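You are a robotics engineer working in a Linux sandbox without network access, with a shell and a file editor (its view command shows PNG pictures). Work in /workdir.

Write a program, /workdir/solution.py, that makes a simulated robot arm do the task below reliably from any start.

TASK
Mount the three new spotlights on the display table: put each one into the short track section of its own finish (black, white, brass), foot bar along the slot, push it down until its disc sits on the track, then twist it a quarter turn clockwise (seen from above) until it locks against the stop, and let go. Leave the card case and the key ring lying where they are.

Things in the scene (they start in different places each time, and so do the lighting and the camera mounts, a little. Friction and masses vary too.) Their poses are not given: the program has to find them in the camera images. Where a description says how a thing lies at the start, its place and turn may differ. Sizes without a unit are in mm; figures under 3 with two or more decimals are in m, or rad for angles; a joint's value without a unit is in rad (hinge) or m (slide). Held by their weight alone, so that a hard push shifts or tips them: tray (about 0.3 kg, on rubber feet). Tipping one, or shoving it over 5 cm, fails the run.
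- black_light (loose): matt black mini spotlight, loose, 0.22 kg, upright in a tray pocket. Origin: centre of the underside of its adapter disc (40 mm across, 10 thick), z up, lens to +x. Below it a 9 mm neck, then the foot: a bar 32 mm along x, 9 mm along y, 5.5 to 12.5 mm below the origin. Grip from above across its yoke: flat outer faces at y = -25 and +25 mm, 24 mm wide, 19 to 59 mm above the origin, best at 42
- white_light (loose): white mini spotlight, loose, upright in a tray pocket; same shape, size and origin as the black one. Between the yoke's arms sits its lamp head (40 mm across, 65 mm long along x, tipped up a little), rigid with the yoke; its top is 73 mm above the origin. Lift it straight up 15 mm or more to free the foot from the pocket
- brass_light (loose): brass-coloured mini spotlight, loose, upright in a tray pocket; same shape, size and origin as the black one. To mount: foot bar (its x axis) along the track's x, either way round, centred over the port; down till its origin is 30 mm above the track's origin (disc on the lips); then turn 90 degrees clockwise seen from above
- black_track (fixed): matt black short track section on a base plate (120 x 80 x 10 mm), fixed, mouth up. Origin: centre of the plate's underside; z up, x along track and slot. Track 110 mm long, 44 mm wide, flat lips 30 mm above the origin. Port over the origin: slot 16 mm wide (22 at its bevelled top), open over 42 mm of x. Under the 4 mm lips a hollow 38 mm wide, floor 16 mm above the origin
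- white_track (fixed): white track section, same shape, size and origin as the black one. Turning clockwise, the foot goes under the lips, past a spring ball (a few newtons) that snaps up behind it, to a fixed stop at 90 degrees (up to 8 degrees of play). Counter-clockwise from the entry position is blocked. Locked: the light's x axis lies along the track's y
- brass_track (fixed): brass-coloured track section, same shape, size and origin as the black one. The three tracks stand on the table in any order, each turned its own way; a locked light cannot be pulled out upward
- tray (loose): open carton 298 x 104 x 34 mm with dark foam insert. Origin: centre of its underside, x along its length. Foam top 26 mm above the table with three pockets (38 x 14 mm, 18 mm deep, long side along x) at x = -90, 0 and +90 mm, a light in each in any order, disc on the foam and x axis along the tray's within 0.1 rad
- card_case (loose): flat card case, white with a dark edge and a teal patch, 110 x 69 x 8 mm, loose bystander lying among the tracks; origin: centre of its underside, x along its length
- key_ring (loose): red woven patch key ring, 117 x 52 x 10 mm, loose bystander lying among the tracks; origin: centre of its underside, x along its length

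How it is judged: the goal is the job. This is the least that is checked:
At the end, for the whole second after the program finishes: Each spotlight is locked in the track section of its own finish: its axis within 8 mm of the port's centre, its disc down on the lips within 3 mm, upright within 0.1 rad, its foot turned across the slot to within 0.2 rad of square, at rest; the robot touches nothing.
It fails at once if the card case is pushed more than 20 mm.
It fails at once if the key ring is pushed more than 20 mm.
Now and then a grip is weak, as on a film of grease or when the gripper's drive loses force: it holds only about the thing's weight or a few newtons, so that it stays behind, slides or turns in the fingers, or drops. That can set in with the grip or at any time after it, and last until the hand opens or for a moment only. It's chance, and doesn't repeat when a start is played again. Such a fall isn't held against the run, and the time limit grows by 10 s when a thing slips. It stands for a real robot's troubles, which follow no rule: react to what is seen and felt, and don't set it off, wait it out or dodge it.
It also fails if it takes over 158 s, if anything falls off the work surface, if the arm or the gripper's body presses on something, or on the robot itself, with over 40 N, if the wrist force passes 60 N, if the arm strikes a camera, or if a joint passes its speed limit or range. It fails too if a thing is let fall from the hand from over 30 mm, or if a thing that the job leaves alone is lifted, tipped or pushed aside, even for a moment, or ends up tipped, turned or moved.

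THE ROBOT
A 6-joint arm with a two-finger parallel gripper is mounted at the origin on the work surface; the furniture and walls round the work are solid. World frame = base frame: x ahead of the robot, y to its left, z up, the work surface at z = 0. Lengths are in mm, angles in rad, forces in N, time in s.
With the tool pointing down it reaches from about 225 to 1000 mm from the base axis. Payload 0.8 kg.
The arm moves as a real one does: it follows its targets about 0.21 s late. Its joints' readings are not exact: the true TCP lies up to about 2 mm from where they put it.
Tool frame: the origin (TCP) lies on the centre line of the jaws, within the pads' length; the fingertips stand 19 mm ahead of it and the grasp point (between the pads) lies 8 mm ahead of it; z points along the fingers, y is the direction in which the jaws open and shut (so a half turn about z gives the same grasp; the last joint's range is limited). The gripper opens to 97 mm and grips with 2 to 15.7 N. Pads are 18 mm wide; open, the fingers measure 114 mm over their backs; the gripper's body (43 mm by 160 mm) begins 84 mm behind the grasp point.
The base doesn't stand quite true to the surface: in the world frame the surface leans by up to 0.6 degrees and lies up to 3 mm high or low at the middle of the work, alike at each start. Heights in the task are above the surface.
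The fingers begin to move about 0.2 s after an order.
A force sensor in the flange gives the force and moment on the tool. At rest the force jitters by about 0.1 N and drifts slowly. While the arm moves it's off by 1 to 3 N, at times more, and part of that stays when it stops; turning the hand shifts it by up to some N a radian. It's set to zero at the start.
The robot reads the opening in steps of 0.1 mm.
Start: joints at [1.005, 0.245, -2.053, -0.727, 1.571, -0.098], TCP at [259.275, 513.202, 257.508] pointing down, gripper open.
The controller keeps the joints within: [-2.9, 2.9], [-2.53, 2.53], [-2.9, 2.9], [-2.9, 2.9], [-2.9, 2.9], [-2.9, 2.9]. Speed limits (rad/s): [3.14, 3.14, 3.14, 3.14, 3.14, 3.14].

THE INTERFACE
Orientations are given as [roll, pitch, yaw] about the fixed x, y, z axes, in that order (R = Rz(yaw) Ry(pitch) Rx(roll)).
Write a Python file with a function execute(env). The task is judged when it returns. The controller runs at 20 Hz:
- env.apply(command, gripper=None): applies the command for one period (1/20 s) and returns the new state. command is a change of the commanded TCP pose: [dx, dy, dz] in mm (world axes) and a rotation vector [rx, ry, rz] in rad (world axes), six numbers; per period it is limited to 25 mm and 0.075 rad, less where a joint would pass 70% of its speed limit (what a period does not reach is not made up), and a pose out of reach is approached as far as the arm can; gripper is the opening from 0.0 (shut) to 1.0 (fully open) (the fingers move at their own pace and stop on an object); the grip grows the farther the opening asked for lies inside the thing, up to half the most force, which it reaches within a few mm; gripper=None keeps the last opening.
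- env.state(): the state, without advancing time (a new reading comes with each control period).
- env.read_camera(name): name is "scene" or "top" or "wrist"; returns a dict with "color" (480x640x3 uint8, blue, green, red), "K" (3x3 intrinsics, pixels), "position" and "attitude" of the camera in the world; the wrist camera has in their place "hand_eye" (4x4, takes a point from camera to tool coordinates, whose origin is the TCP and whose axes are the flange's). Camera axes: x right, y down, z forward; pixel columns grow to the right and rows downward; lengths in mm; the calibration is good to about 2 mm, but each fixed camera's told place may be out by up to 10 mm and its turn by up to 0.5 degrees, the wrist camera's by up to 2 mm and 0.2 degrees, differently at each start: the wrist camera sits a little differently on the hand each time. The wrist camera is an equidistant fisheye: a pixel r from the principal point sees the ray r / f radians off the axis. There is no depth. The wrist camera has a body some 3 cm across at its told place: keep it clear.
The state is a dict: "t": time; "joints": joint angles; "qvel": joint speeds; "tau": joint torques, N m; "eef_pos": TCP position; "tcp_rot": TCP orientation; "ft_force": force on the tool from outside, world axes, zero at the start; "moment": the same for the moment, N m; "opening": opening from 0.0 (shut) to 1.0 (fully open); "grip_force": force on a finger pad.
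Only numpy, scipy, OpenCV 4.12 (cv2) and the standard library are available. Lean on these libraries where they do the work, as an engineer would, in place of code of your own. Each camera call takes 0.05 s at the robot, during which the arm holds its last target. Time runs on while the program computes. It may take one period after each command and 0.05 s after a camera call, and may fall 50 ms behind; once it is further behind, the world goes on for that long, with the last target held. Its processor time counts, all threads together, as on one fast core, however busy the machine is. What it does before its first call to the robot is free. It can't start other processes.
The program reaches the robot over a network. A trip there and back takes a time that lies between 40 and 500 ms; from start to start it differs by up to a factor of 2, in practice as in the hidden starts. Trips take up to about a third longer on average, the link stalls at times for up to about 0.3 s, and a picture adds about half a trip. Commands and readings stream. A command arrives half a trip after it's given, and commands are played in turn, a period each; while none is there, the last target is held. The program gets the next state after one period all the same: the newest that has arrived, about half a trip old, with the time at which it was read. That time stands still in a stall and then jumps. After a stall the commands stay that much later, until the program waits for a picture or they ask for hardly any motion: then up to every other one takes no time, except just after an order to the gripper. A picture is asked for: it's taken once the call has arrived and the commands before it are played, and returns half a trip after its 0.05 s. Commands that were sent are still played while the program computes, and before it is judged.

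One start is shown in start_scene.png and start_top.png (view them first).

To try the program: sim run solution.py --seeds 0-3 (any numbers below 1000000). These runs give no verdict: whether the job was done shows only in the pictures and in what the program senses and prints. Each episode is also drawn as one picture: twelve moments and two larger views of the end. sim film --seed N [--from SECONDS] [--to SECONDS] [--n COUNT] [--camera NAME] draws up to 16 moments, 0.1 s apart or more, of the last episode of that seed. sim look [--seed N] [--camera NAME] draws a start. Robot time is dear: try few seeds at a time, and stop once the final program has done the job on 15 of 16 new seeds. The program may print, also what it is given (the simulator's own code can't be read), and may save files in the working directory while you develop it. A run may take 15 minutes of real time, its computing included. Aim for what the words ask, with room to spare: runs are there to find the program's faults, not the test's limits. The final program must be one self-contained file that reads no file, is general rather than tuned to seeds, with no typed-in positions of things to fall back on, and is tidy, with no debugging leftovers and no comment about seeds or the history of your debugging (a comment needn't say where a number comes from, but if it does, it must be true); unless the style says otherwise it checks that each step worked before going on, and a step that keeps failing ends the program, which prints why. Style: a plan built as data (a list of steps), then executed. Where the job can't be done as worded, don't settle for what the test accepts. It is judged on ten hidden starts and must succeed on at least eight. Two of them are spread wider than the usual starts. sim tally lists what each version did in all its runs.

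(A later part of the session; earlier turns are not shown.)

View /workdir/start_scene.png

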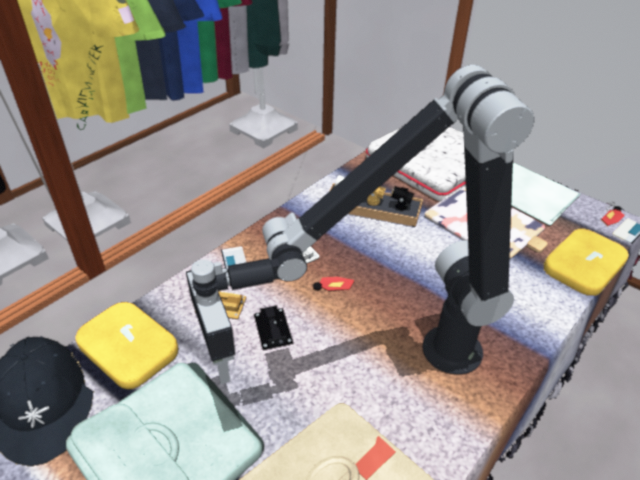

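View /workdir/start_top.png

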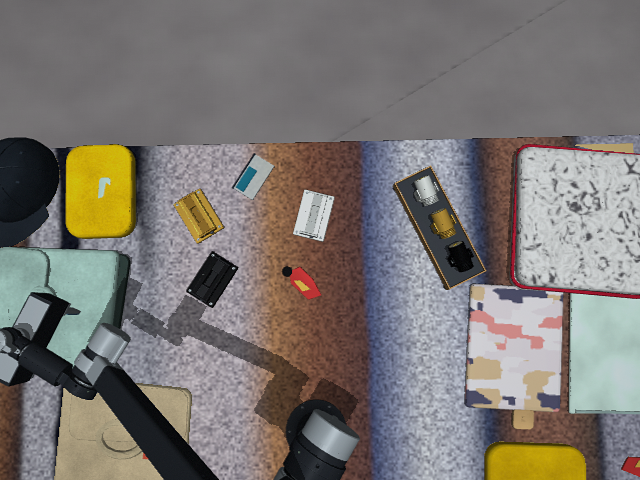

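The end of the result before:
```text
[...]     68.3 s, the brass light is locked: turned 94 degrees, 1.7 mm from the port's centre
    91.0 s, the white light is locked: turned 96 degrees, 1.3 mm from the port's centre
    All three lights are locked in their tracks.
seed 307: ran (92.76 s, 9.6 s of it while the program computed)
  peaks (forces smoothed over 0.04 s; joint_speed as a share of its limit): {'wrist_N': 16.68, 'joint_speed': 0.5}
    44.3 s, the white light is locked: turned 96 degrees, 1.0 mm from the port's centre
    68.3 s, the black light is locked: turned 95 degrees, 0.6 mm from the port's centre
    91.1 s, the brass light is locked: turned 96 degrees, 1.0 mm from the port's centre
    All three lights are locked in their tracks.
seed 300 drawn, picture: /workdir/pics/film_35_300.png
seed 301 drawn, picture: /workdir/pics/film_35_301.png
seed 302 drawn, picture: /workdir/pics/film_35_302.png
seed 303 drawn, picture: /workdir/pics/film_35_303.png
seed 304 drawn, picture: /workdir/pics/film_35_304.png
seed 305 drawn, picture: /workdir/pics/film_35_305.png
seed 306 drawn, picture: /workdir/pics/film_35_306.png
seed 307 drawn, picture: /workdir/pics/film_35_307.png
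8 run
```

```bash
cd /workdir; sim run solution.py --seeds 308-315 | grep -v "printed:\|drawn"; python3 -c "
import cv2,glob,numpy as np
ims=[cv2.resize(cv2.imread(glob.glob(f'pics/film_*_{s}.png')[-1])[675:],(960,360)) for s in range(300,316)]
for n,o in (('m',0),('m2',8)): cv2.imwrite(n+'.png',np.vstack([np.hstack(ims[o+i:o+i+2]) for i in range(0,8,2)]))"
```

View /workdir/m.png

View /workdir/m2.png

```text
seed 308: ran (88.18 s, 9.91 s of it while the program computed)
  peaks (forces smoothed over 0.04 s; joint_speed as a share of its limit): {'wrist_N': 18.57, 'joint_speed': 0.51}
    41.2 s, the brass light is locked: turned 94 degrees, 1.0 mm from the port's centre
    63.5 s, the white light is locked: turned 95 degrees, 0.8 mm from the port's centre
    86.6 s, the black light is locked: turned 95 degrees, 0.1 mm from the port's centre
    All three lights are locked in their tracks.
seed 309: ran (91.36 s, 11.04 s of it while the program computed)
  peaks (forces smoothed over 0.04 s; joint_speed as a share of its limit): {'wrist_N': 17.03, 'joint_speed': 0.5}
    42.5 s, the brass light is locked: turned 95 degrees, 0.8 mm from the port's centre
    66.0 s, the white light is locked: turned 94 degrees, 0.9 mm from the port's centre
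    89.8 s, the black light is locked: turned 95 degrees, 0.8 mm from the port's centre
    All three lights are locked in their tracks.
seed 310: ran (92.84 s, 9.88 s of it while the program computed)
  peaks (forces smoothed over 0.04 s; joint_speed as a share of its limit): {'wrist_N': 16.18, 'joint_speed': 0.51}
    44.5 s, the black light is locked: turned 95 degrees, 1.2 mm from the port's centre
    68.3 s, the brass light is locked: turned 96 degrees, 1.0 mm from the port's centre
    91.2 s, the white light is locked: turned 95 degrees, 1.4 mm from the port's centre
    All three lights are locked in their tracks.
seed 311: ran (88.06 s, 10.14 s of it while the program computed)
  peaks (forces smoothed over 0.04 s; joint_speed as a share of its limit): {'wrist_N': 17.31, 'joint_speed': 0.52}
    41.5 s, the brass light is locked: turned 94 degrees, 0.8 mm from the port's centre
    64.4 s, the black light is locked: turned 94 degrees, 0.7 mm from the port's centre
    86.5 s, the white light is locked: turned 92 degrees, 2.2 mm from the port's centre
    All three lights are locked in their tracks.
seed 312: ran (96.11 s, 10.72 s of it while the program computed)
  peaks (forces smoothed over 0.04 s; joint_speed as a share of its limit): {'wrist_N': 17.78, 'joint_speed': 0.47}
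    43.6 s, the brass light is locked: turned 96 degrees, 1.1 mm from the port's centre
    66.0 s, the white light is locked: turned 92 degrees, 2.0 mm from the port's centre
    74.4 s, lift black: the grip is weak
    94.5 s, the black light is locked: turned 91 degrees, 2.0 mm from the port's centre
    All three lights are locked in their tracks.
seed 313: ran (89.55 s, 9.84 s of it while the program computed)
  peaks (forces smoothed over 0.04 s; joint_speed as a share of its limit): {'wrist_N': 17.29, 'joint_speed': 0.5}
    42.4 s, the black light is locked: turned 96 degrees, 0.8 mm from the port's centre
    65.3 s, the white light is locked: turned 95 degrees, 0.8 mm from the port's centre
    87.9 s, the brass light is locked: turned 96 degrees, 0.6 mm from the port's centre
    All three lights are locked in their tracks.
seed 314: ran (93.8 s, 10.52 s of it while the program computed)
  peaks (forces smoothed over 0.04 s; joint_speed as a share of its limit): {'wrist_N': 19.27, 'joint_speed': 0.52}
    43.0 s, the white light is locked: turned 93 degrees, 1.5 mm from the port's centre
    68.0 s, the black light is locked: turned 95 degrees, 1.4 mm from the port's centre
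    92.2 s, the brass light is locked: turned 95 degrees, 1.1 mm from the port's centre
    All three lights are locked in their tracks.
seed 315: ran (87.81 s, 9.53 s of it while the program computed)
  peaks (forces smoothed over 0.04 s; joint_speed as a share of its limit): {'wrist_N': 16.19, 'joint_speed': 0.49}
    42.6 s, the white light is locked: turned 96 degrees, 1.0 mm from the port's centre
    65.1 s, the black light is locked: turned 95 degrees, 0.5 mm from the port's centre
    86.2 s, the brass light is locked: turned 95 degrees, 1.4 mm from the port's centre
    All three lights are locked in their tracks.
8 run
```

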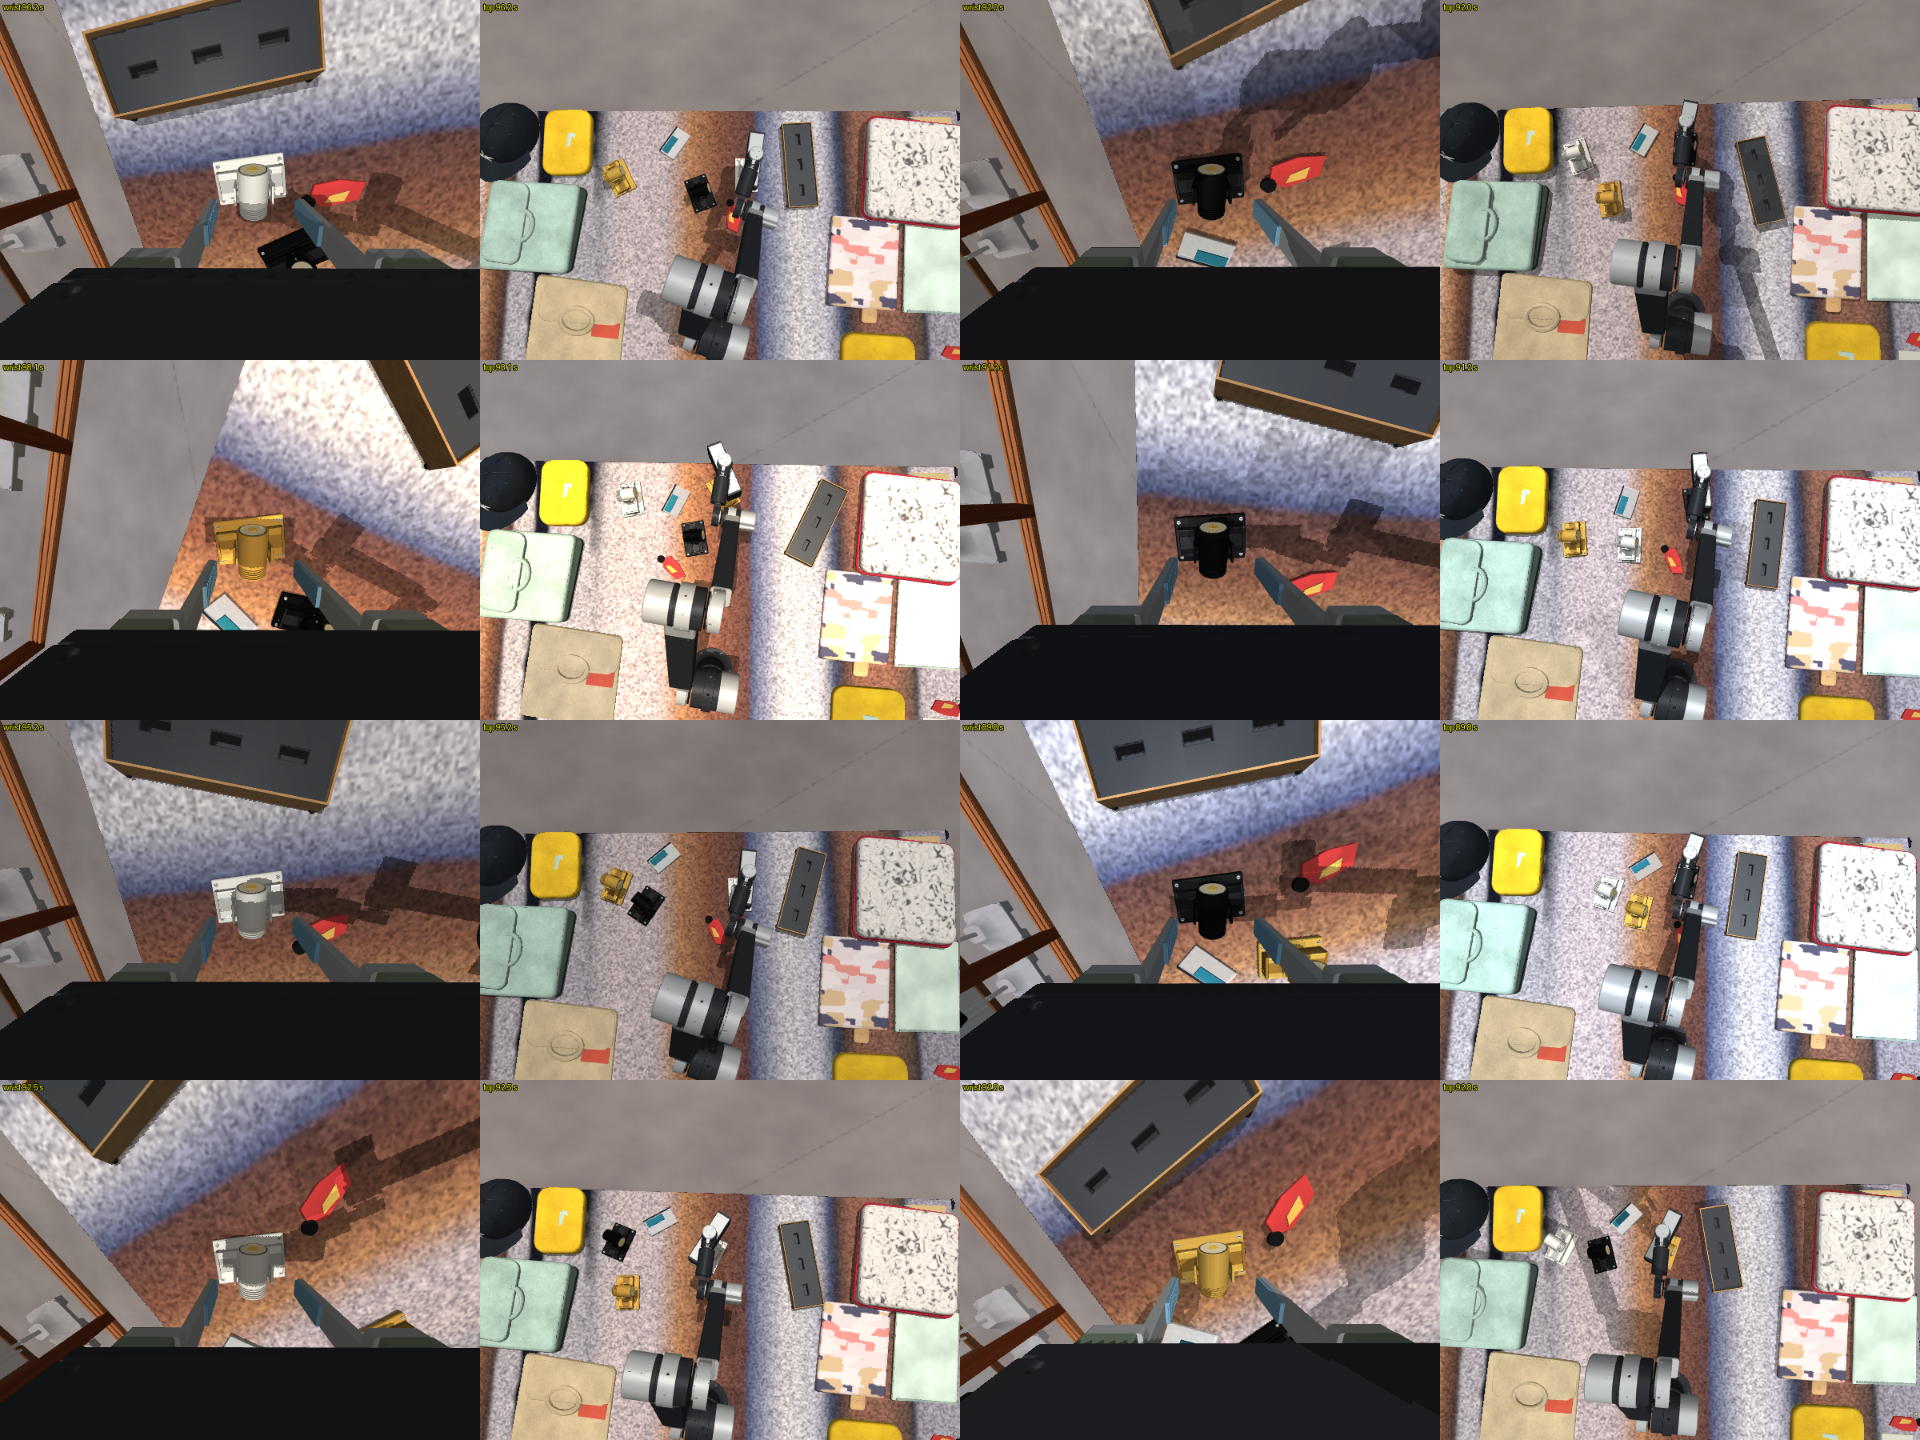

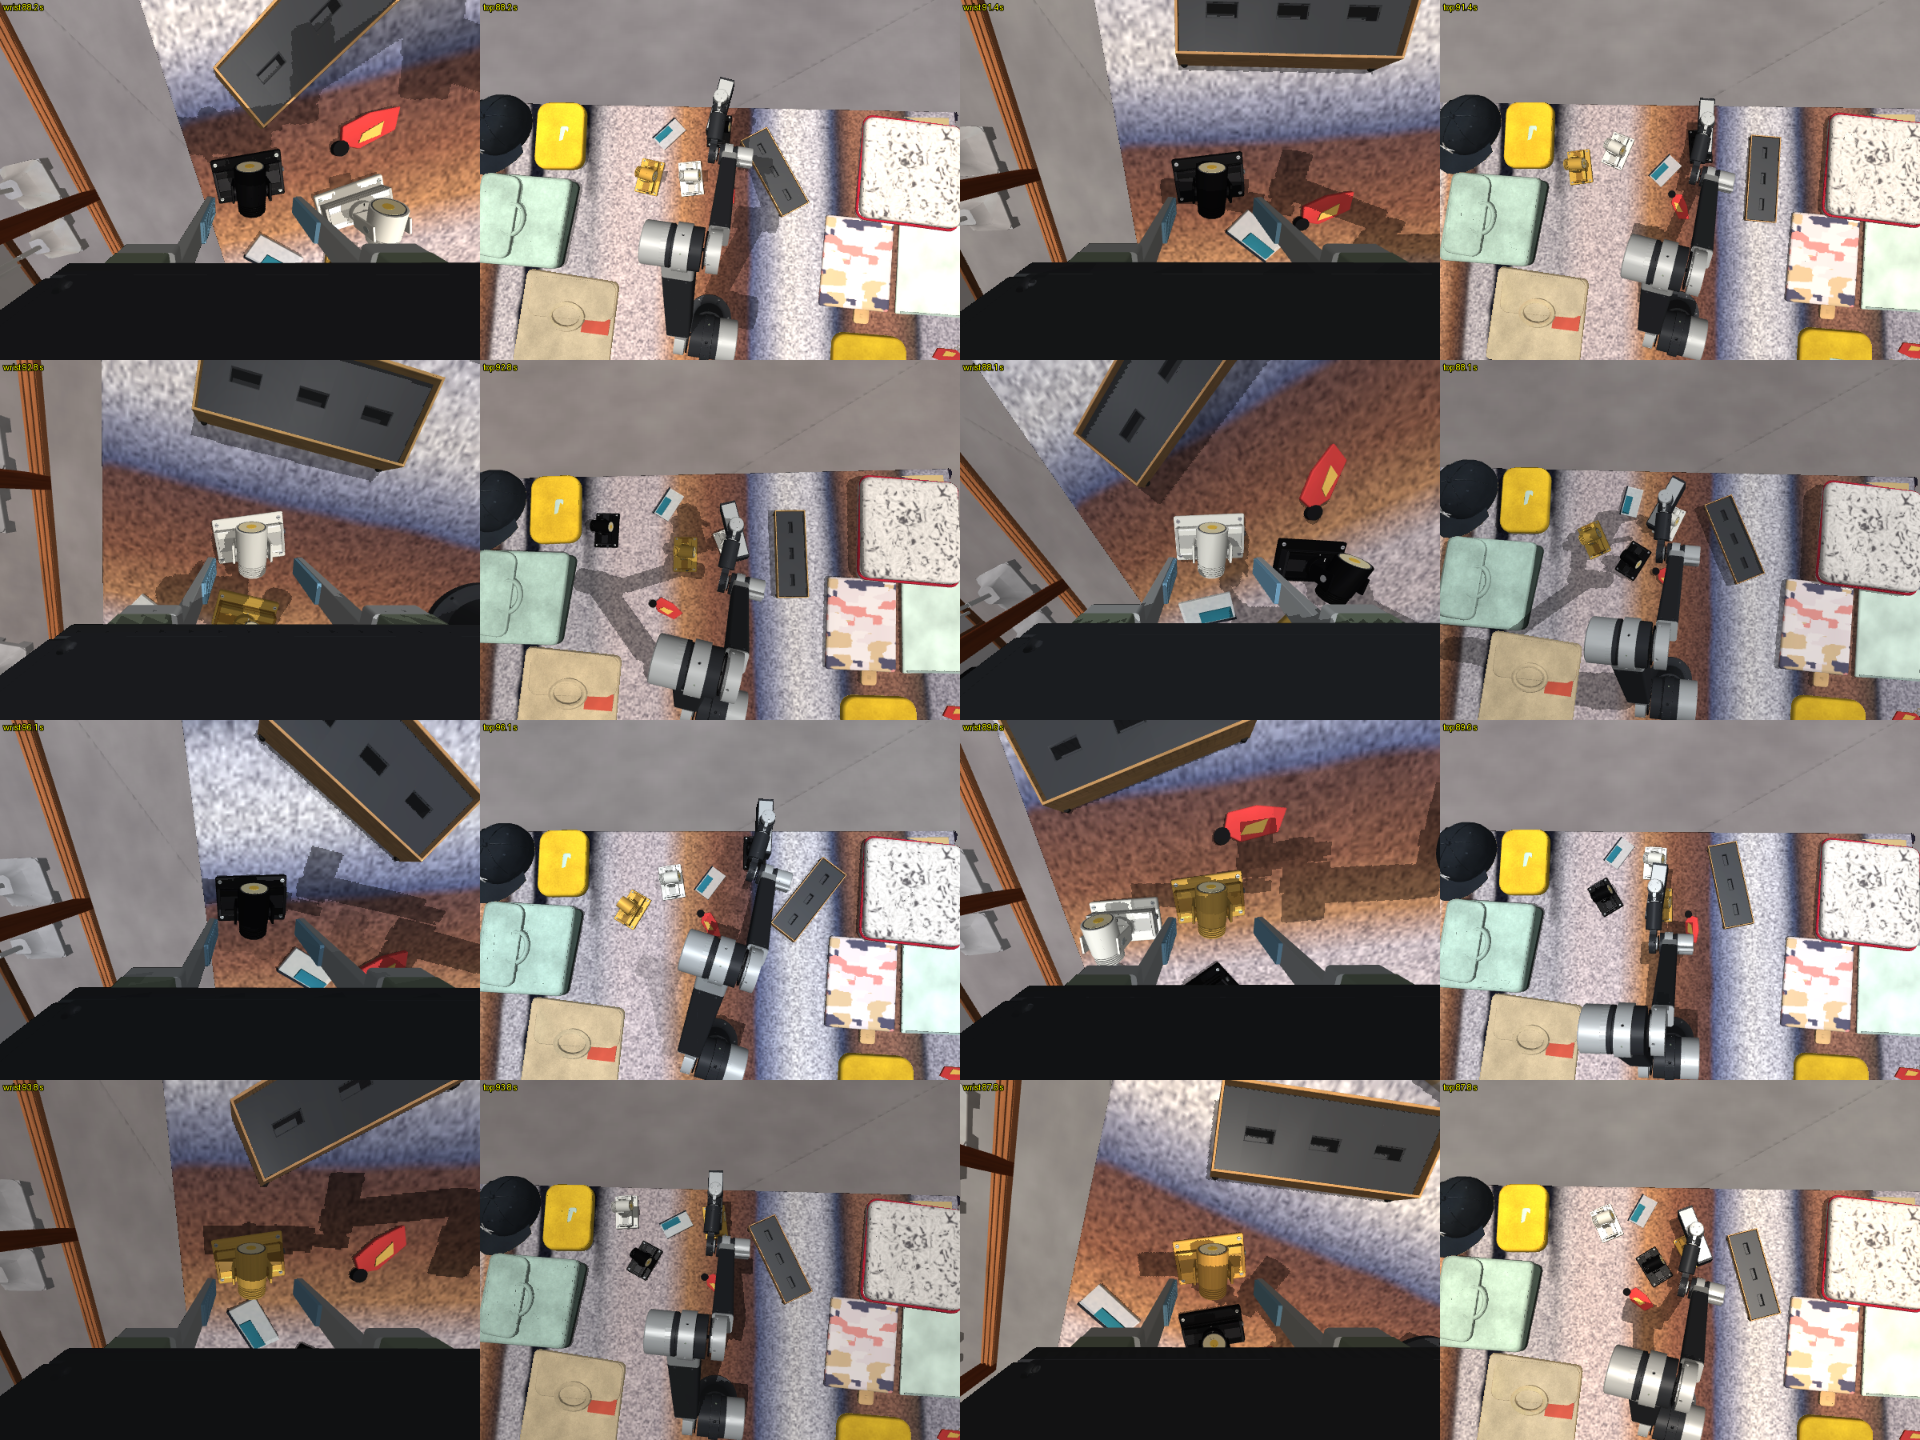

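```bash
cd /workdir; sim tally; grep -n -i "seed\|open(\|pickle\|debug\|imwrite" solution.py; wc -l solution.py; mkdir -p dev && mv an.py arm.py coarse.py dbg.py dev.py dev2.py ed.py inj.py ld.py p?.py t?.py vis.py m.png m2.png o.txt d tops dev/; ls
```

```text
version 1, p0.py: 2 runs, on seeds 0-1; peak wrist force 0 N, highest fall 0 mm, largest shift of a thing to be left alone 0 mm
version 2, p1.py: 2 runs, on seeds 25,32; peak wrist force 1 N, highest fall 0 mm, largest shift of a thing to be left alone 0 mm
version 3, dev.py: 2 runs, on seeds 0-1; peak wrist force 18 N, highest fall 0 mm, largest shift of a thing to be left alone 1 mm
version 4, dev.py: 6 runs, on seeds 12,20,32,48,52,64; peak wrist force 18 N, highest fall 0 mm, largest shift of a thing to be left alone 0 mm
version 5, dev.py: 8 runs, on seeds 12,64,200-205; peak wrist force 17 N, highest fall 0 mm, largest shift of a thing to be left alone 27 mm
version 6, p2.py: 4 runs, on seeds 64,106,210-211; peak wrist force 5 N, highest fall 88 mm, largest shift of a thing to be left alone 62 mm
version 7, dev2.py: 3 runs, on seeds 14,23,45; peak wrist force 21 N, highest fall 9 mm, largest shift of a thing to be left alone 0 mm
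version 8, solution.py as it stands: 16 runs, on seeds 300-315; peak wrist force 19 N, highest fall 0 mm, largest shift of a thing to be left alone 10 mm
783 solution.py
dev
pics
solution.py
start_scene.png
start_top.png
```

```bash
cd /workdir; for s in 12 200 201 202 203 204 205 $(seq 300 315); do p=$(sim film --seed $s --camera top --n 2 | grep -o '/workdir/[^ ]*png'); cp $p dev/se_$s.png; done; python3 -c "
import cv2; print(cv2.imread('dev/se_300.png').shape)"
```

View /workdir/dev/se_300.png

```text
(450, 1200, 3)
```

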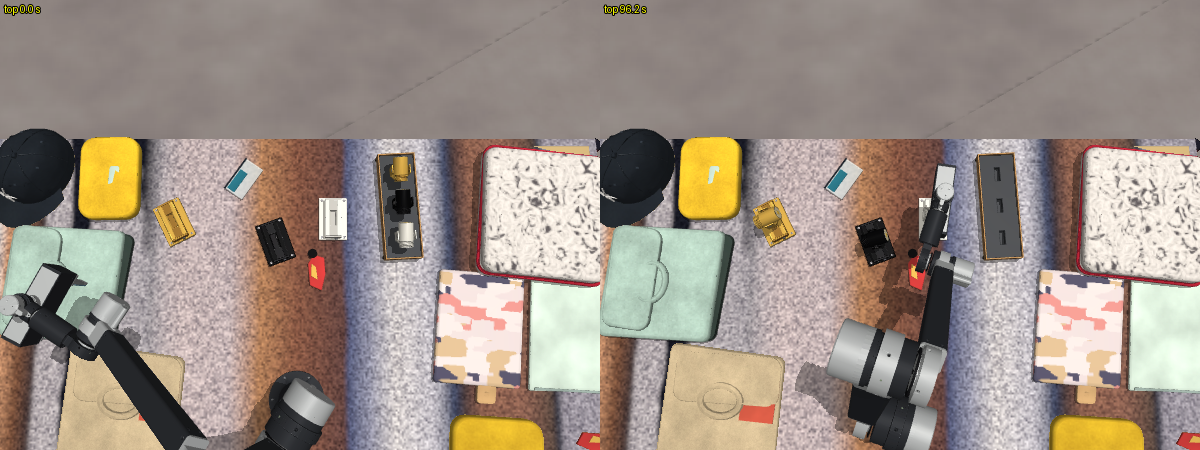

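```bash
cd /workdir; python3 -c "
import cv2,numpy as np
ims=[]
for s in [12,*range(200,206),*range(300,316)]:
    a=cv2.imread(f'dev/se_{s}.png'); d=cv2.convertScaleAbs(cv2.absdiff(a[:,:600],a[:,600:]),alpha=3)[110:340,60:520].copy(); cv2.putText(d,str(s),(5,20),0,.7,(0,255,255)); ims.append(d)
ims.append(0*d)
cv2.imwrite('dev/m.png',np.vstack([np.hstack(ims[i:i+4]) for i in range(0,24,4)]))"
```

View /workdir/dev/m.png

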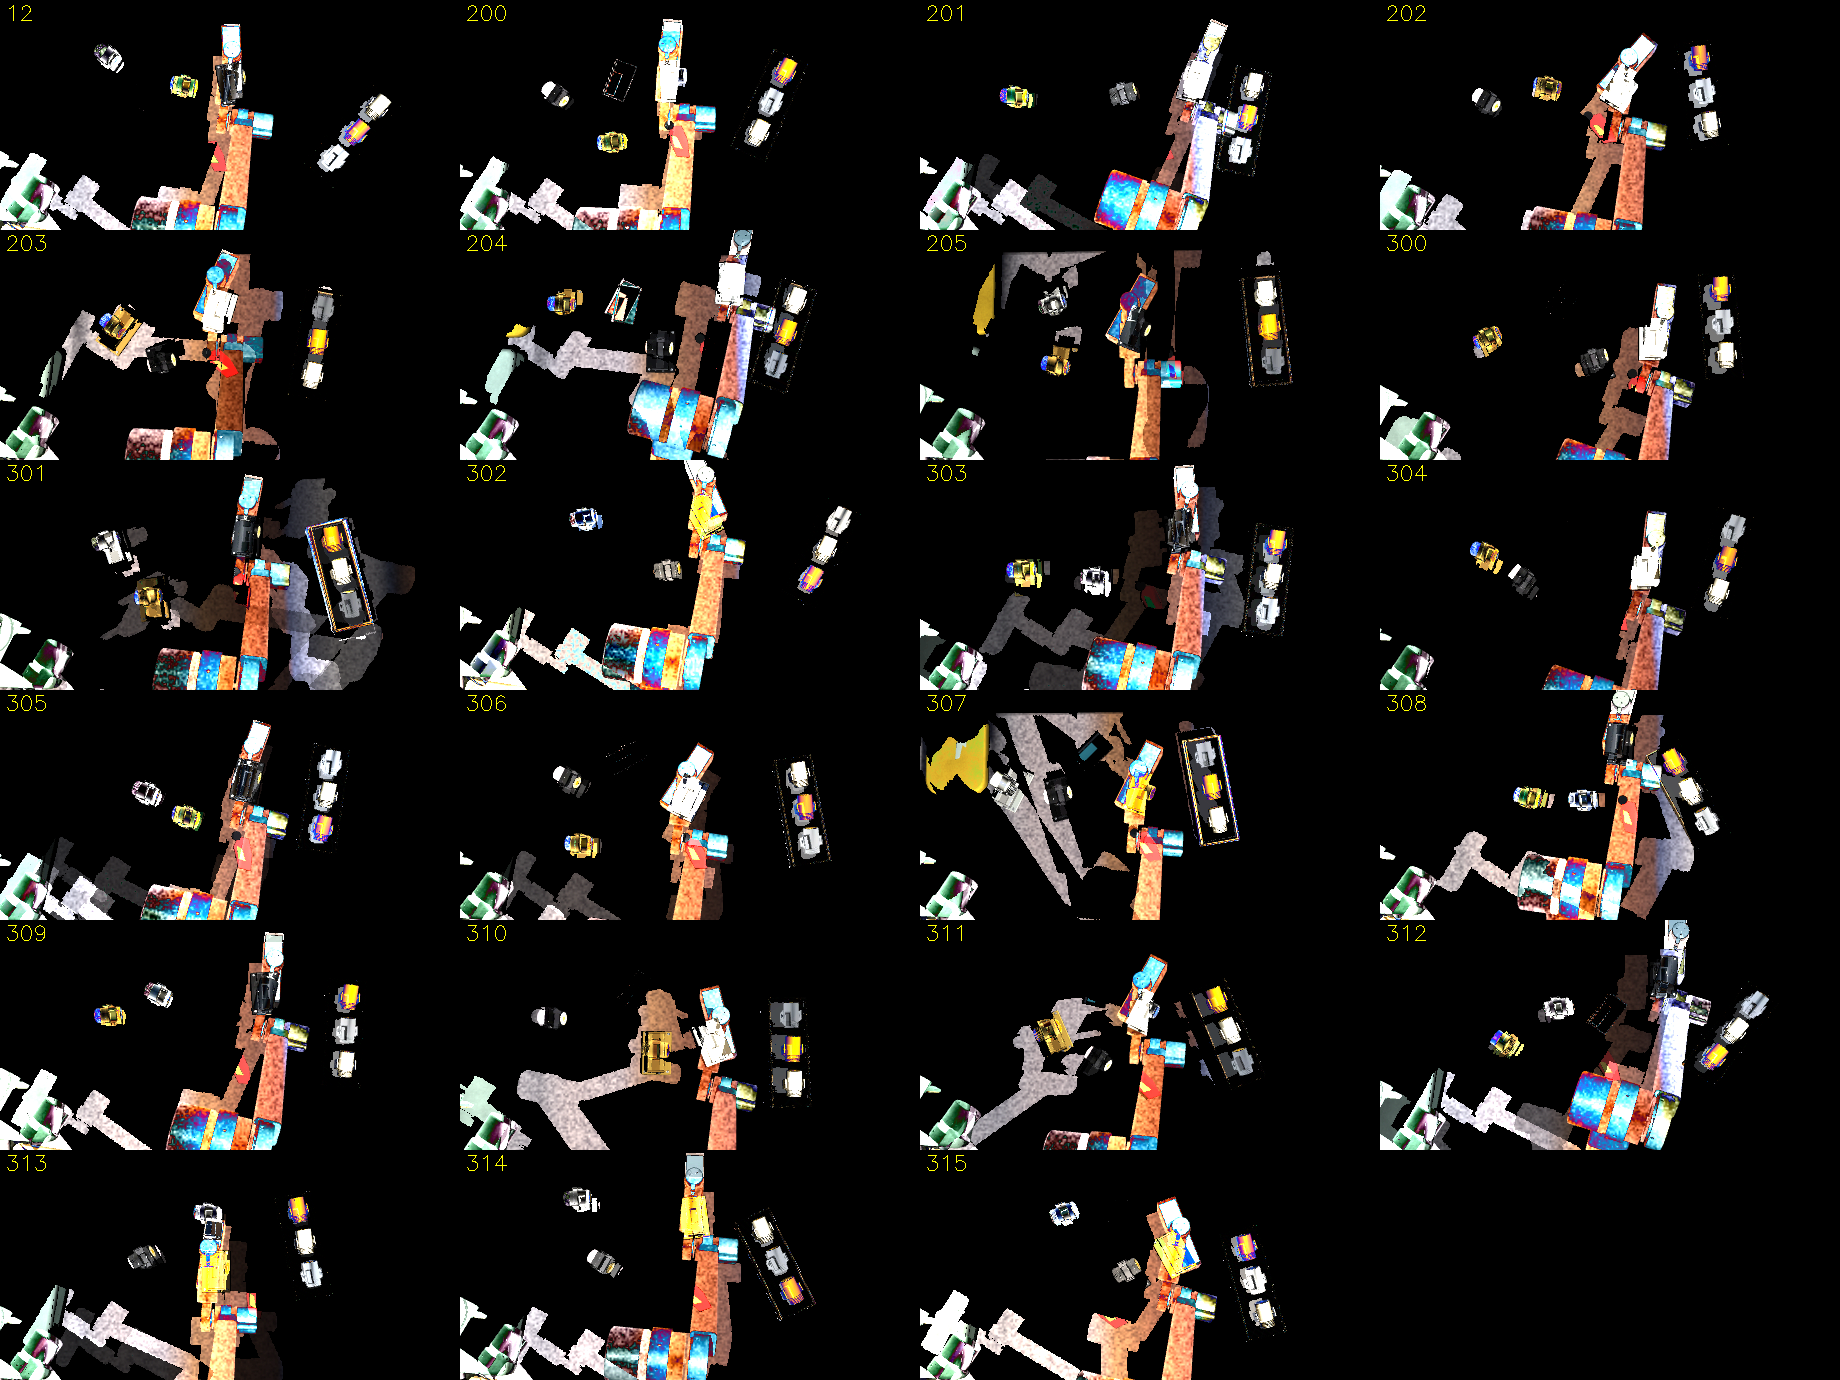

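```bash
cd /workdir; for s in 204 301 307; do p=$(sim film --seed $s --camera top --n 16 | grep -o '/workdir/[^ ]*png'); cp $p dev/f_$s.png; done; python3 -c "
import cv2,numpy as np
rows=[]
for s in (204,301,307):
    a=cv2.imread(f'dev/f_{s}.png'); h,w=a.shape[0]//4,a.shape[1]//4
    fr=[a[i*h:(i+1)*h,j*w:(j+1)*w] for i in range(4) for j in range(4)]
    d=[fr[0].copy()]+[cv2.convertScaleAbs(cv2.absdiff(fr[i],fr[i-1]),alpha=4) for i in range(1,16)]
    d=[np.vstack([f[:14,:int(w*.8)-int(w*.2)],x[int(h*.22):int(h*.72),int(w*.2):int(w*.8)]]) for f,x in zip(fr,d)]
    rows+=[np.hstack(d[:8]),np.hstack(d[8:])]
m=np.vstack(rows); cv2.imwrite('dev/m.png',cv2.resize(m,None,fx=1900/m.shape[1],fy=1900/m.shape[1]))"
```

View /workdir/dev/m.png

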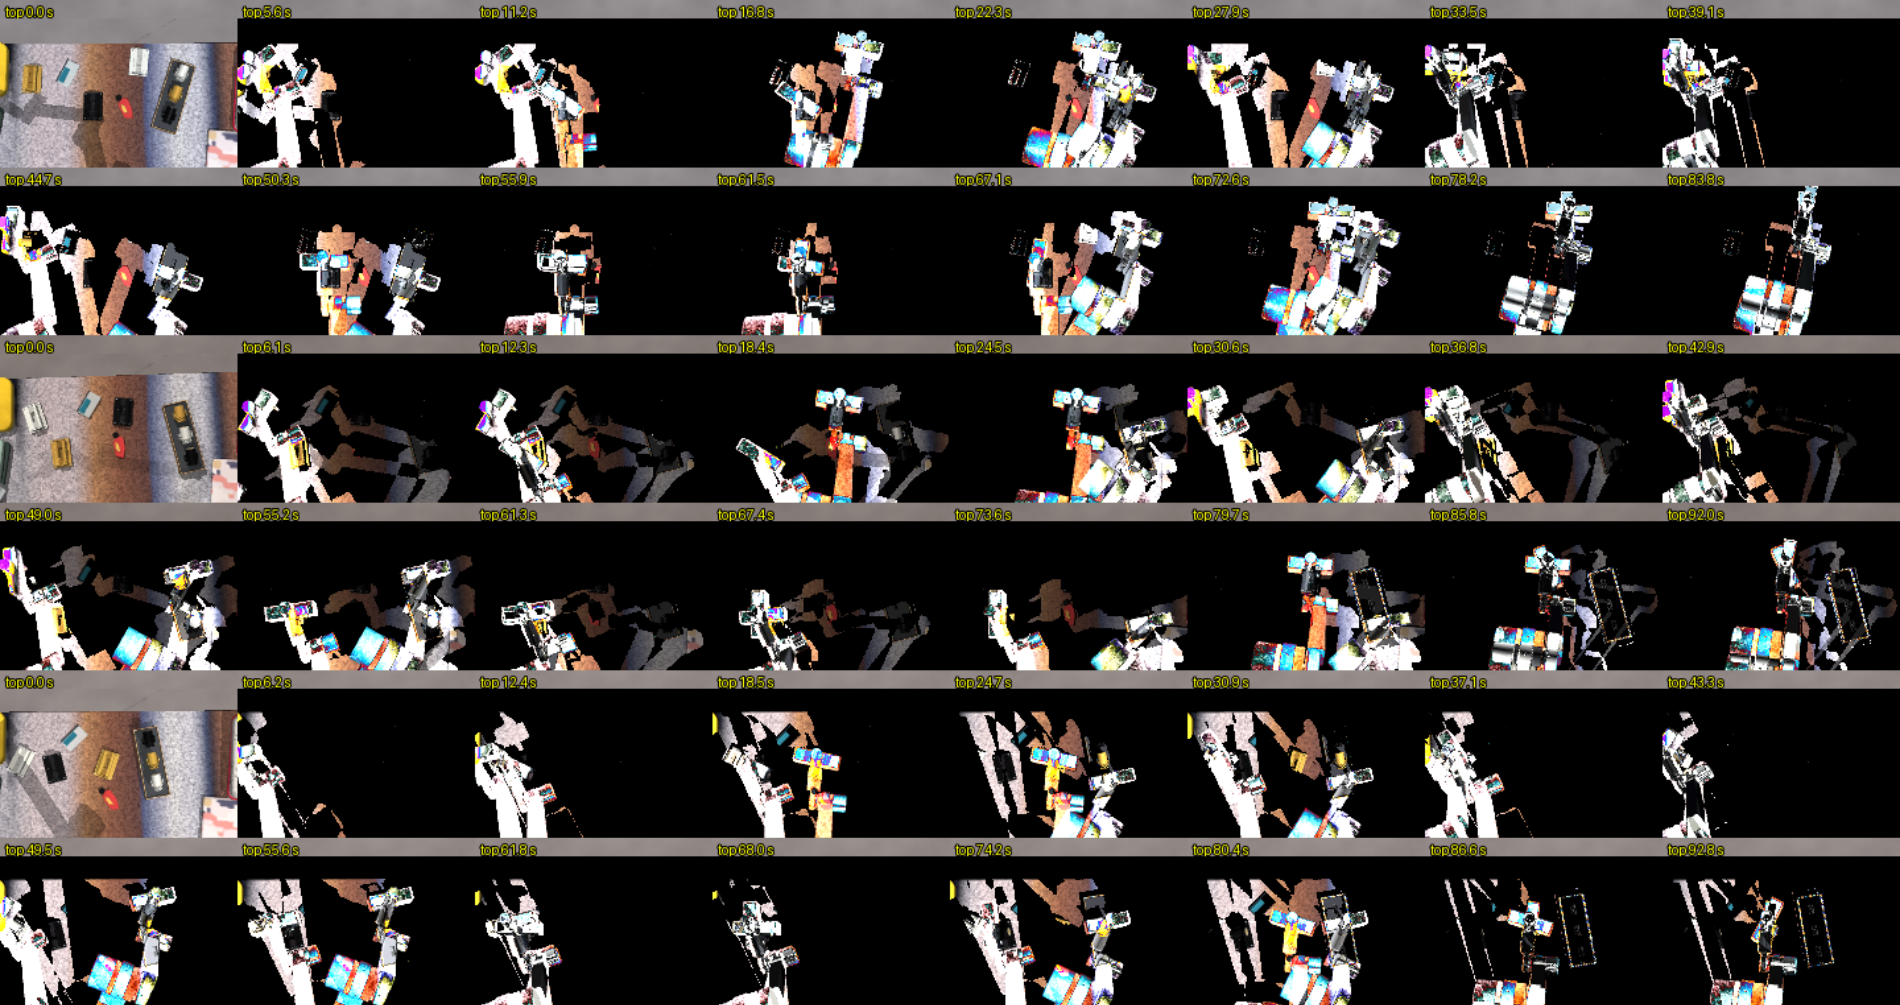

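```bash
cd /workdir; printf 'def execute(env):\n    for _ in range(600):\n        env.apply([0]*6)\n' > idle.py; sim run idle.py --seeds 204; sim tally | tail -2; mv idle.py dev/
```

```text
seed 204: ran (31.37 s)
  peaks (forces smoothed over 0.04 s; joint_speed as a share of its limit): {'wrist_N': 0.02, 'joint_speed': 0.0}
seed 204 drawn, picture: /workdir/pics/film_44_204.png
1 run
version 8, solution.py as it stands: 16 runs, on seeds 300-315; peak wrist force 19 N, highest fall 0 mm, largest shift of a thing to be left alone 10 mm
version 9, idle.py: 1 runs, on seeds 204; peak wrist force 0 N, highest fall 0 mm, largest shift of a thing to be left alone 19 mm
```

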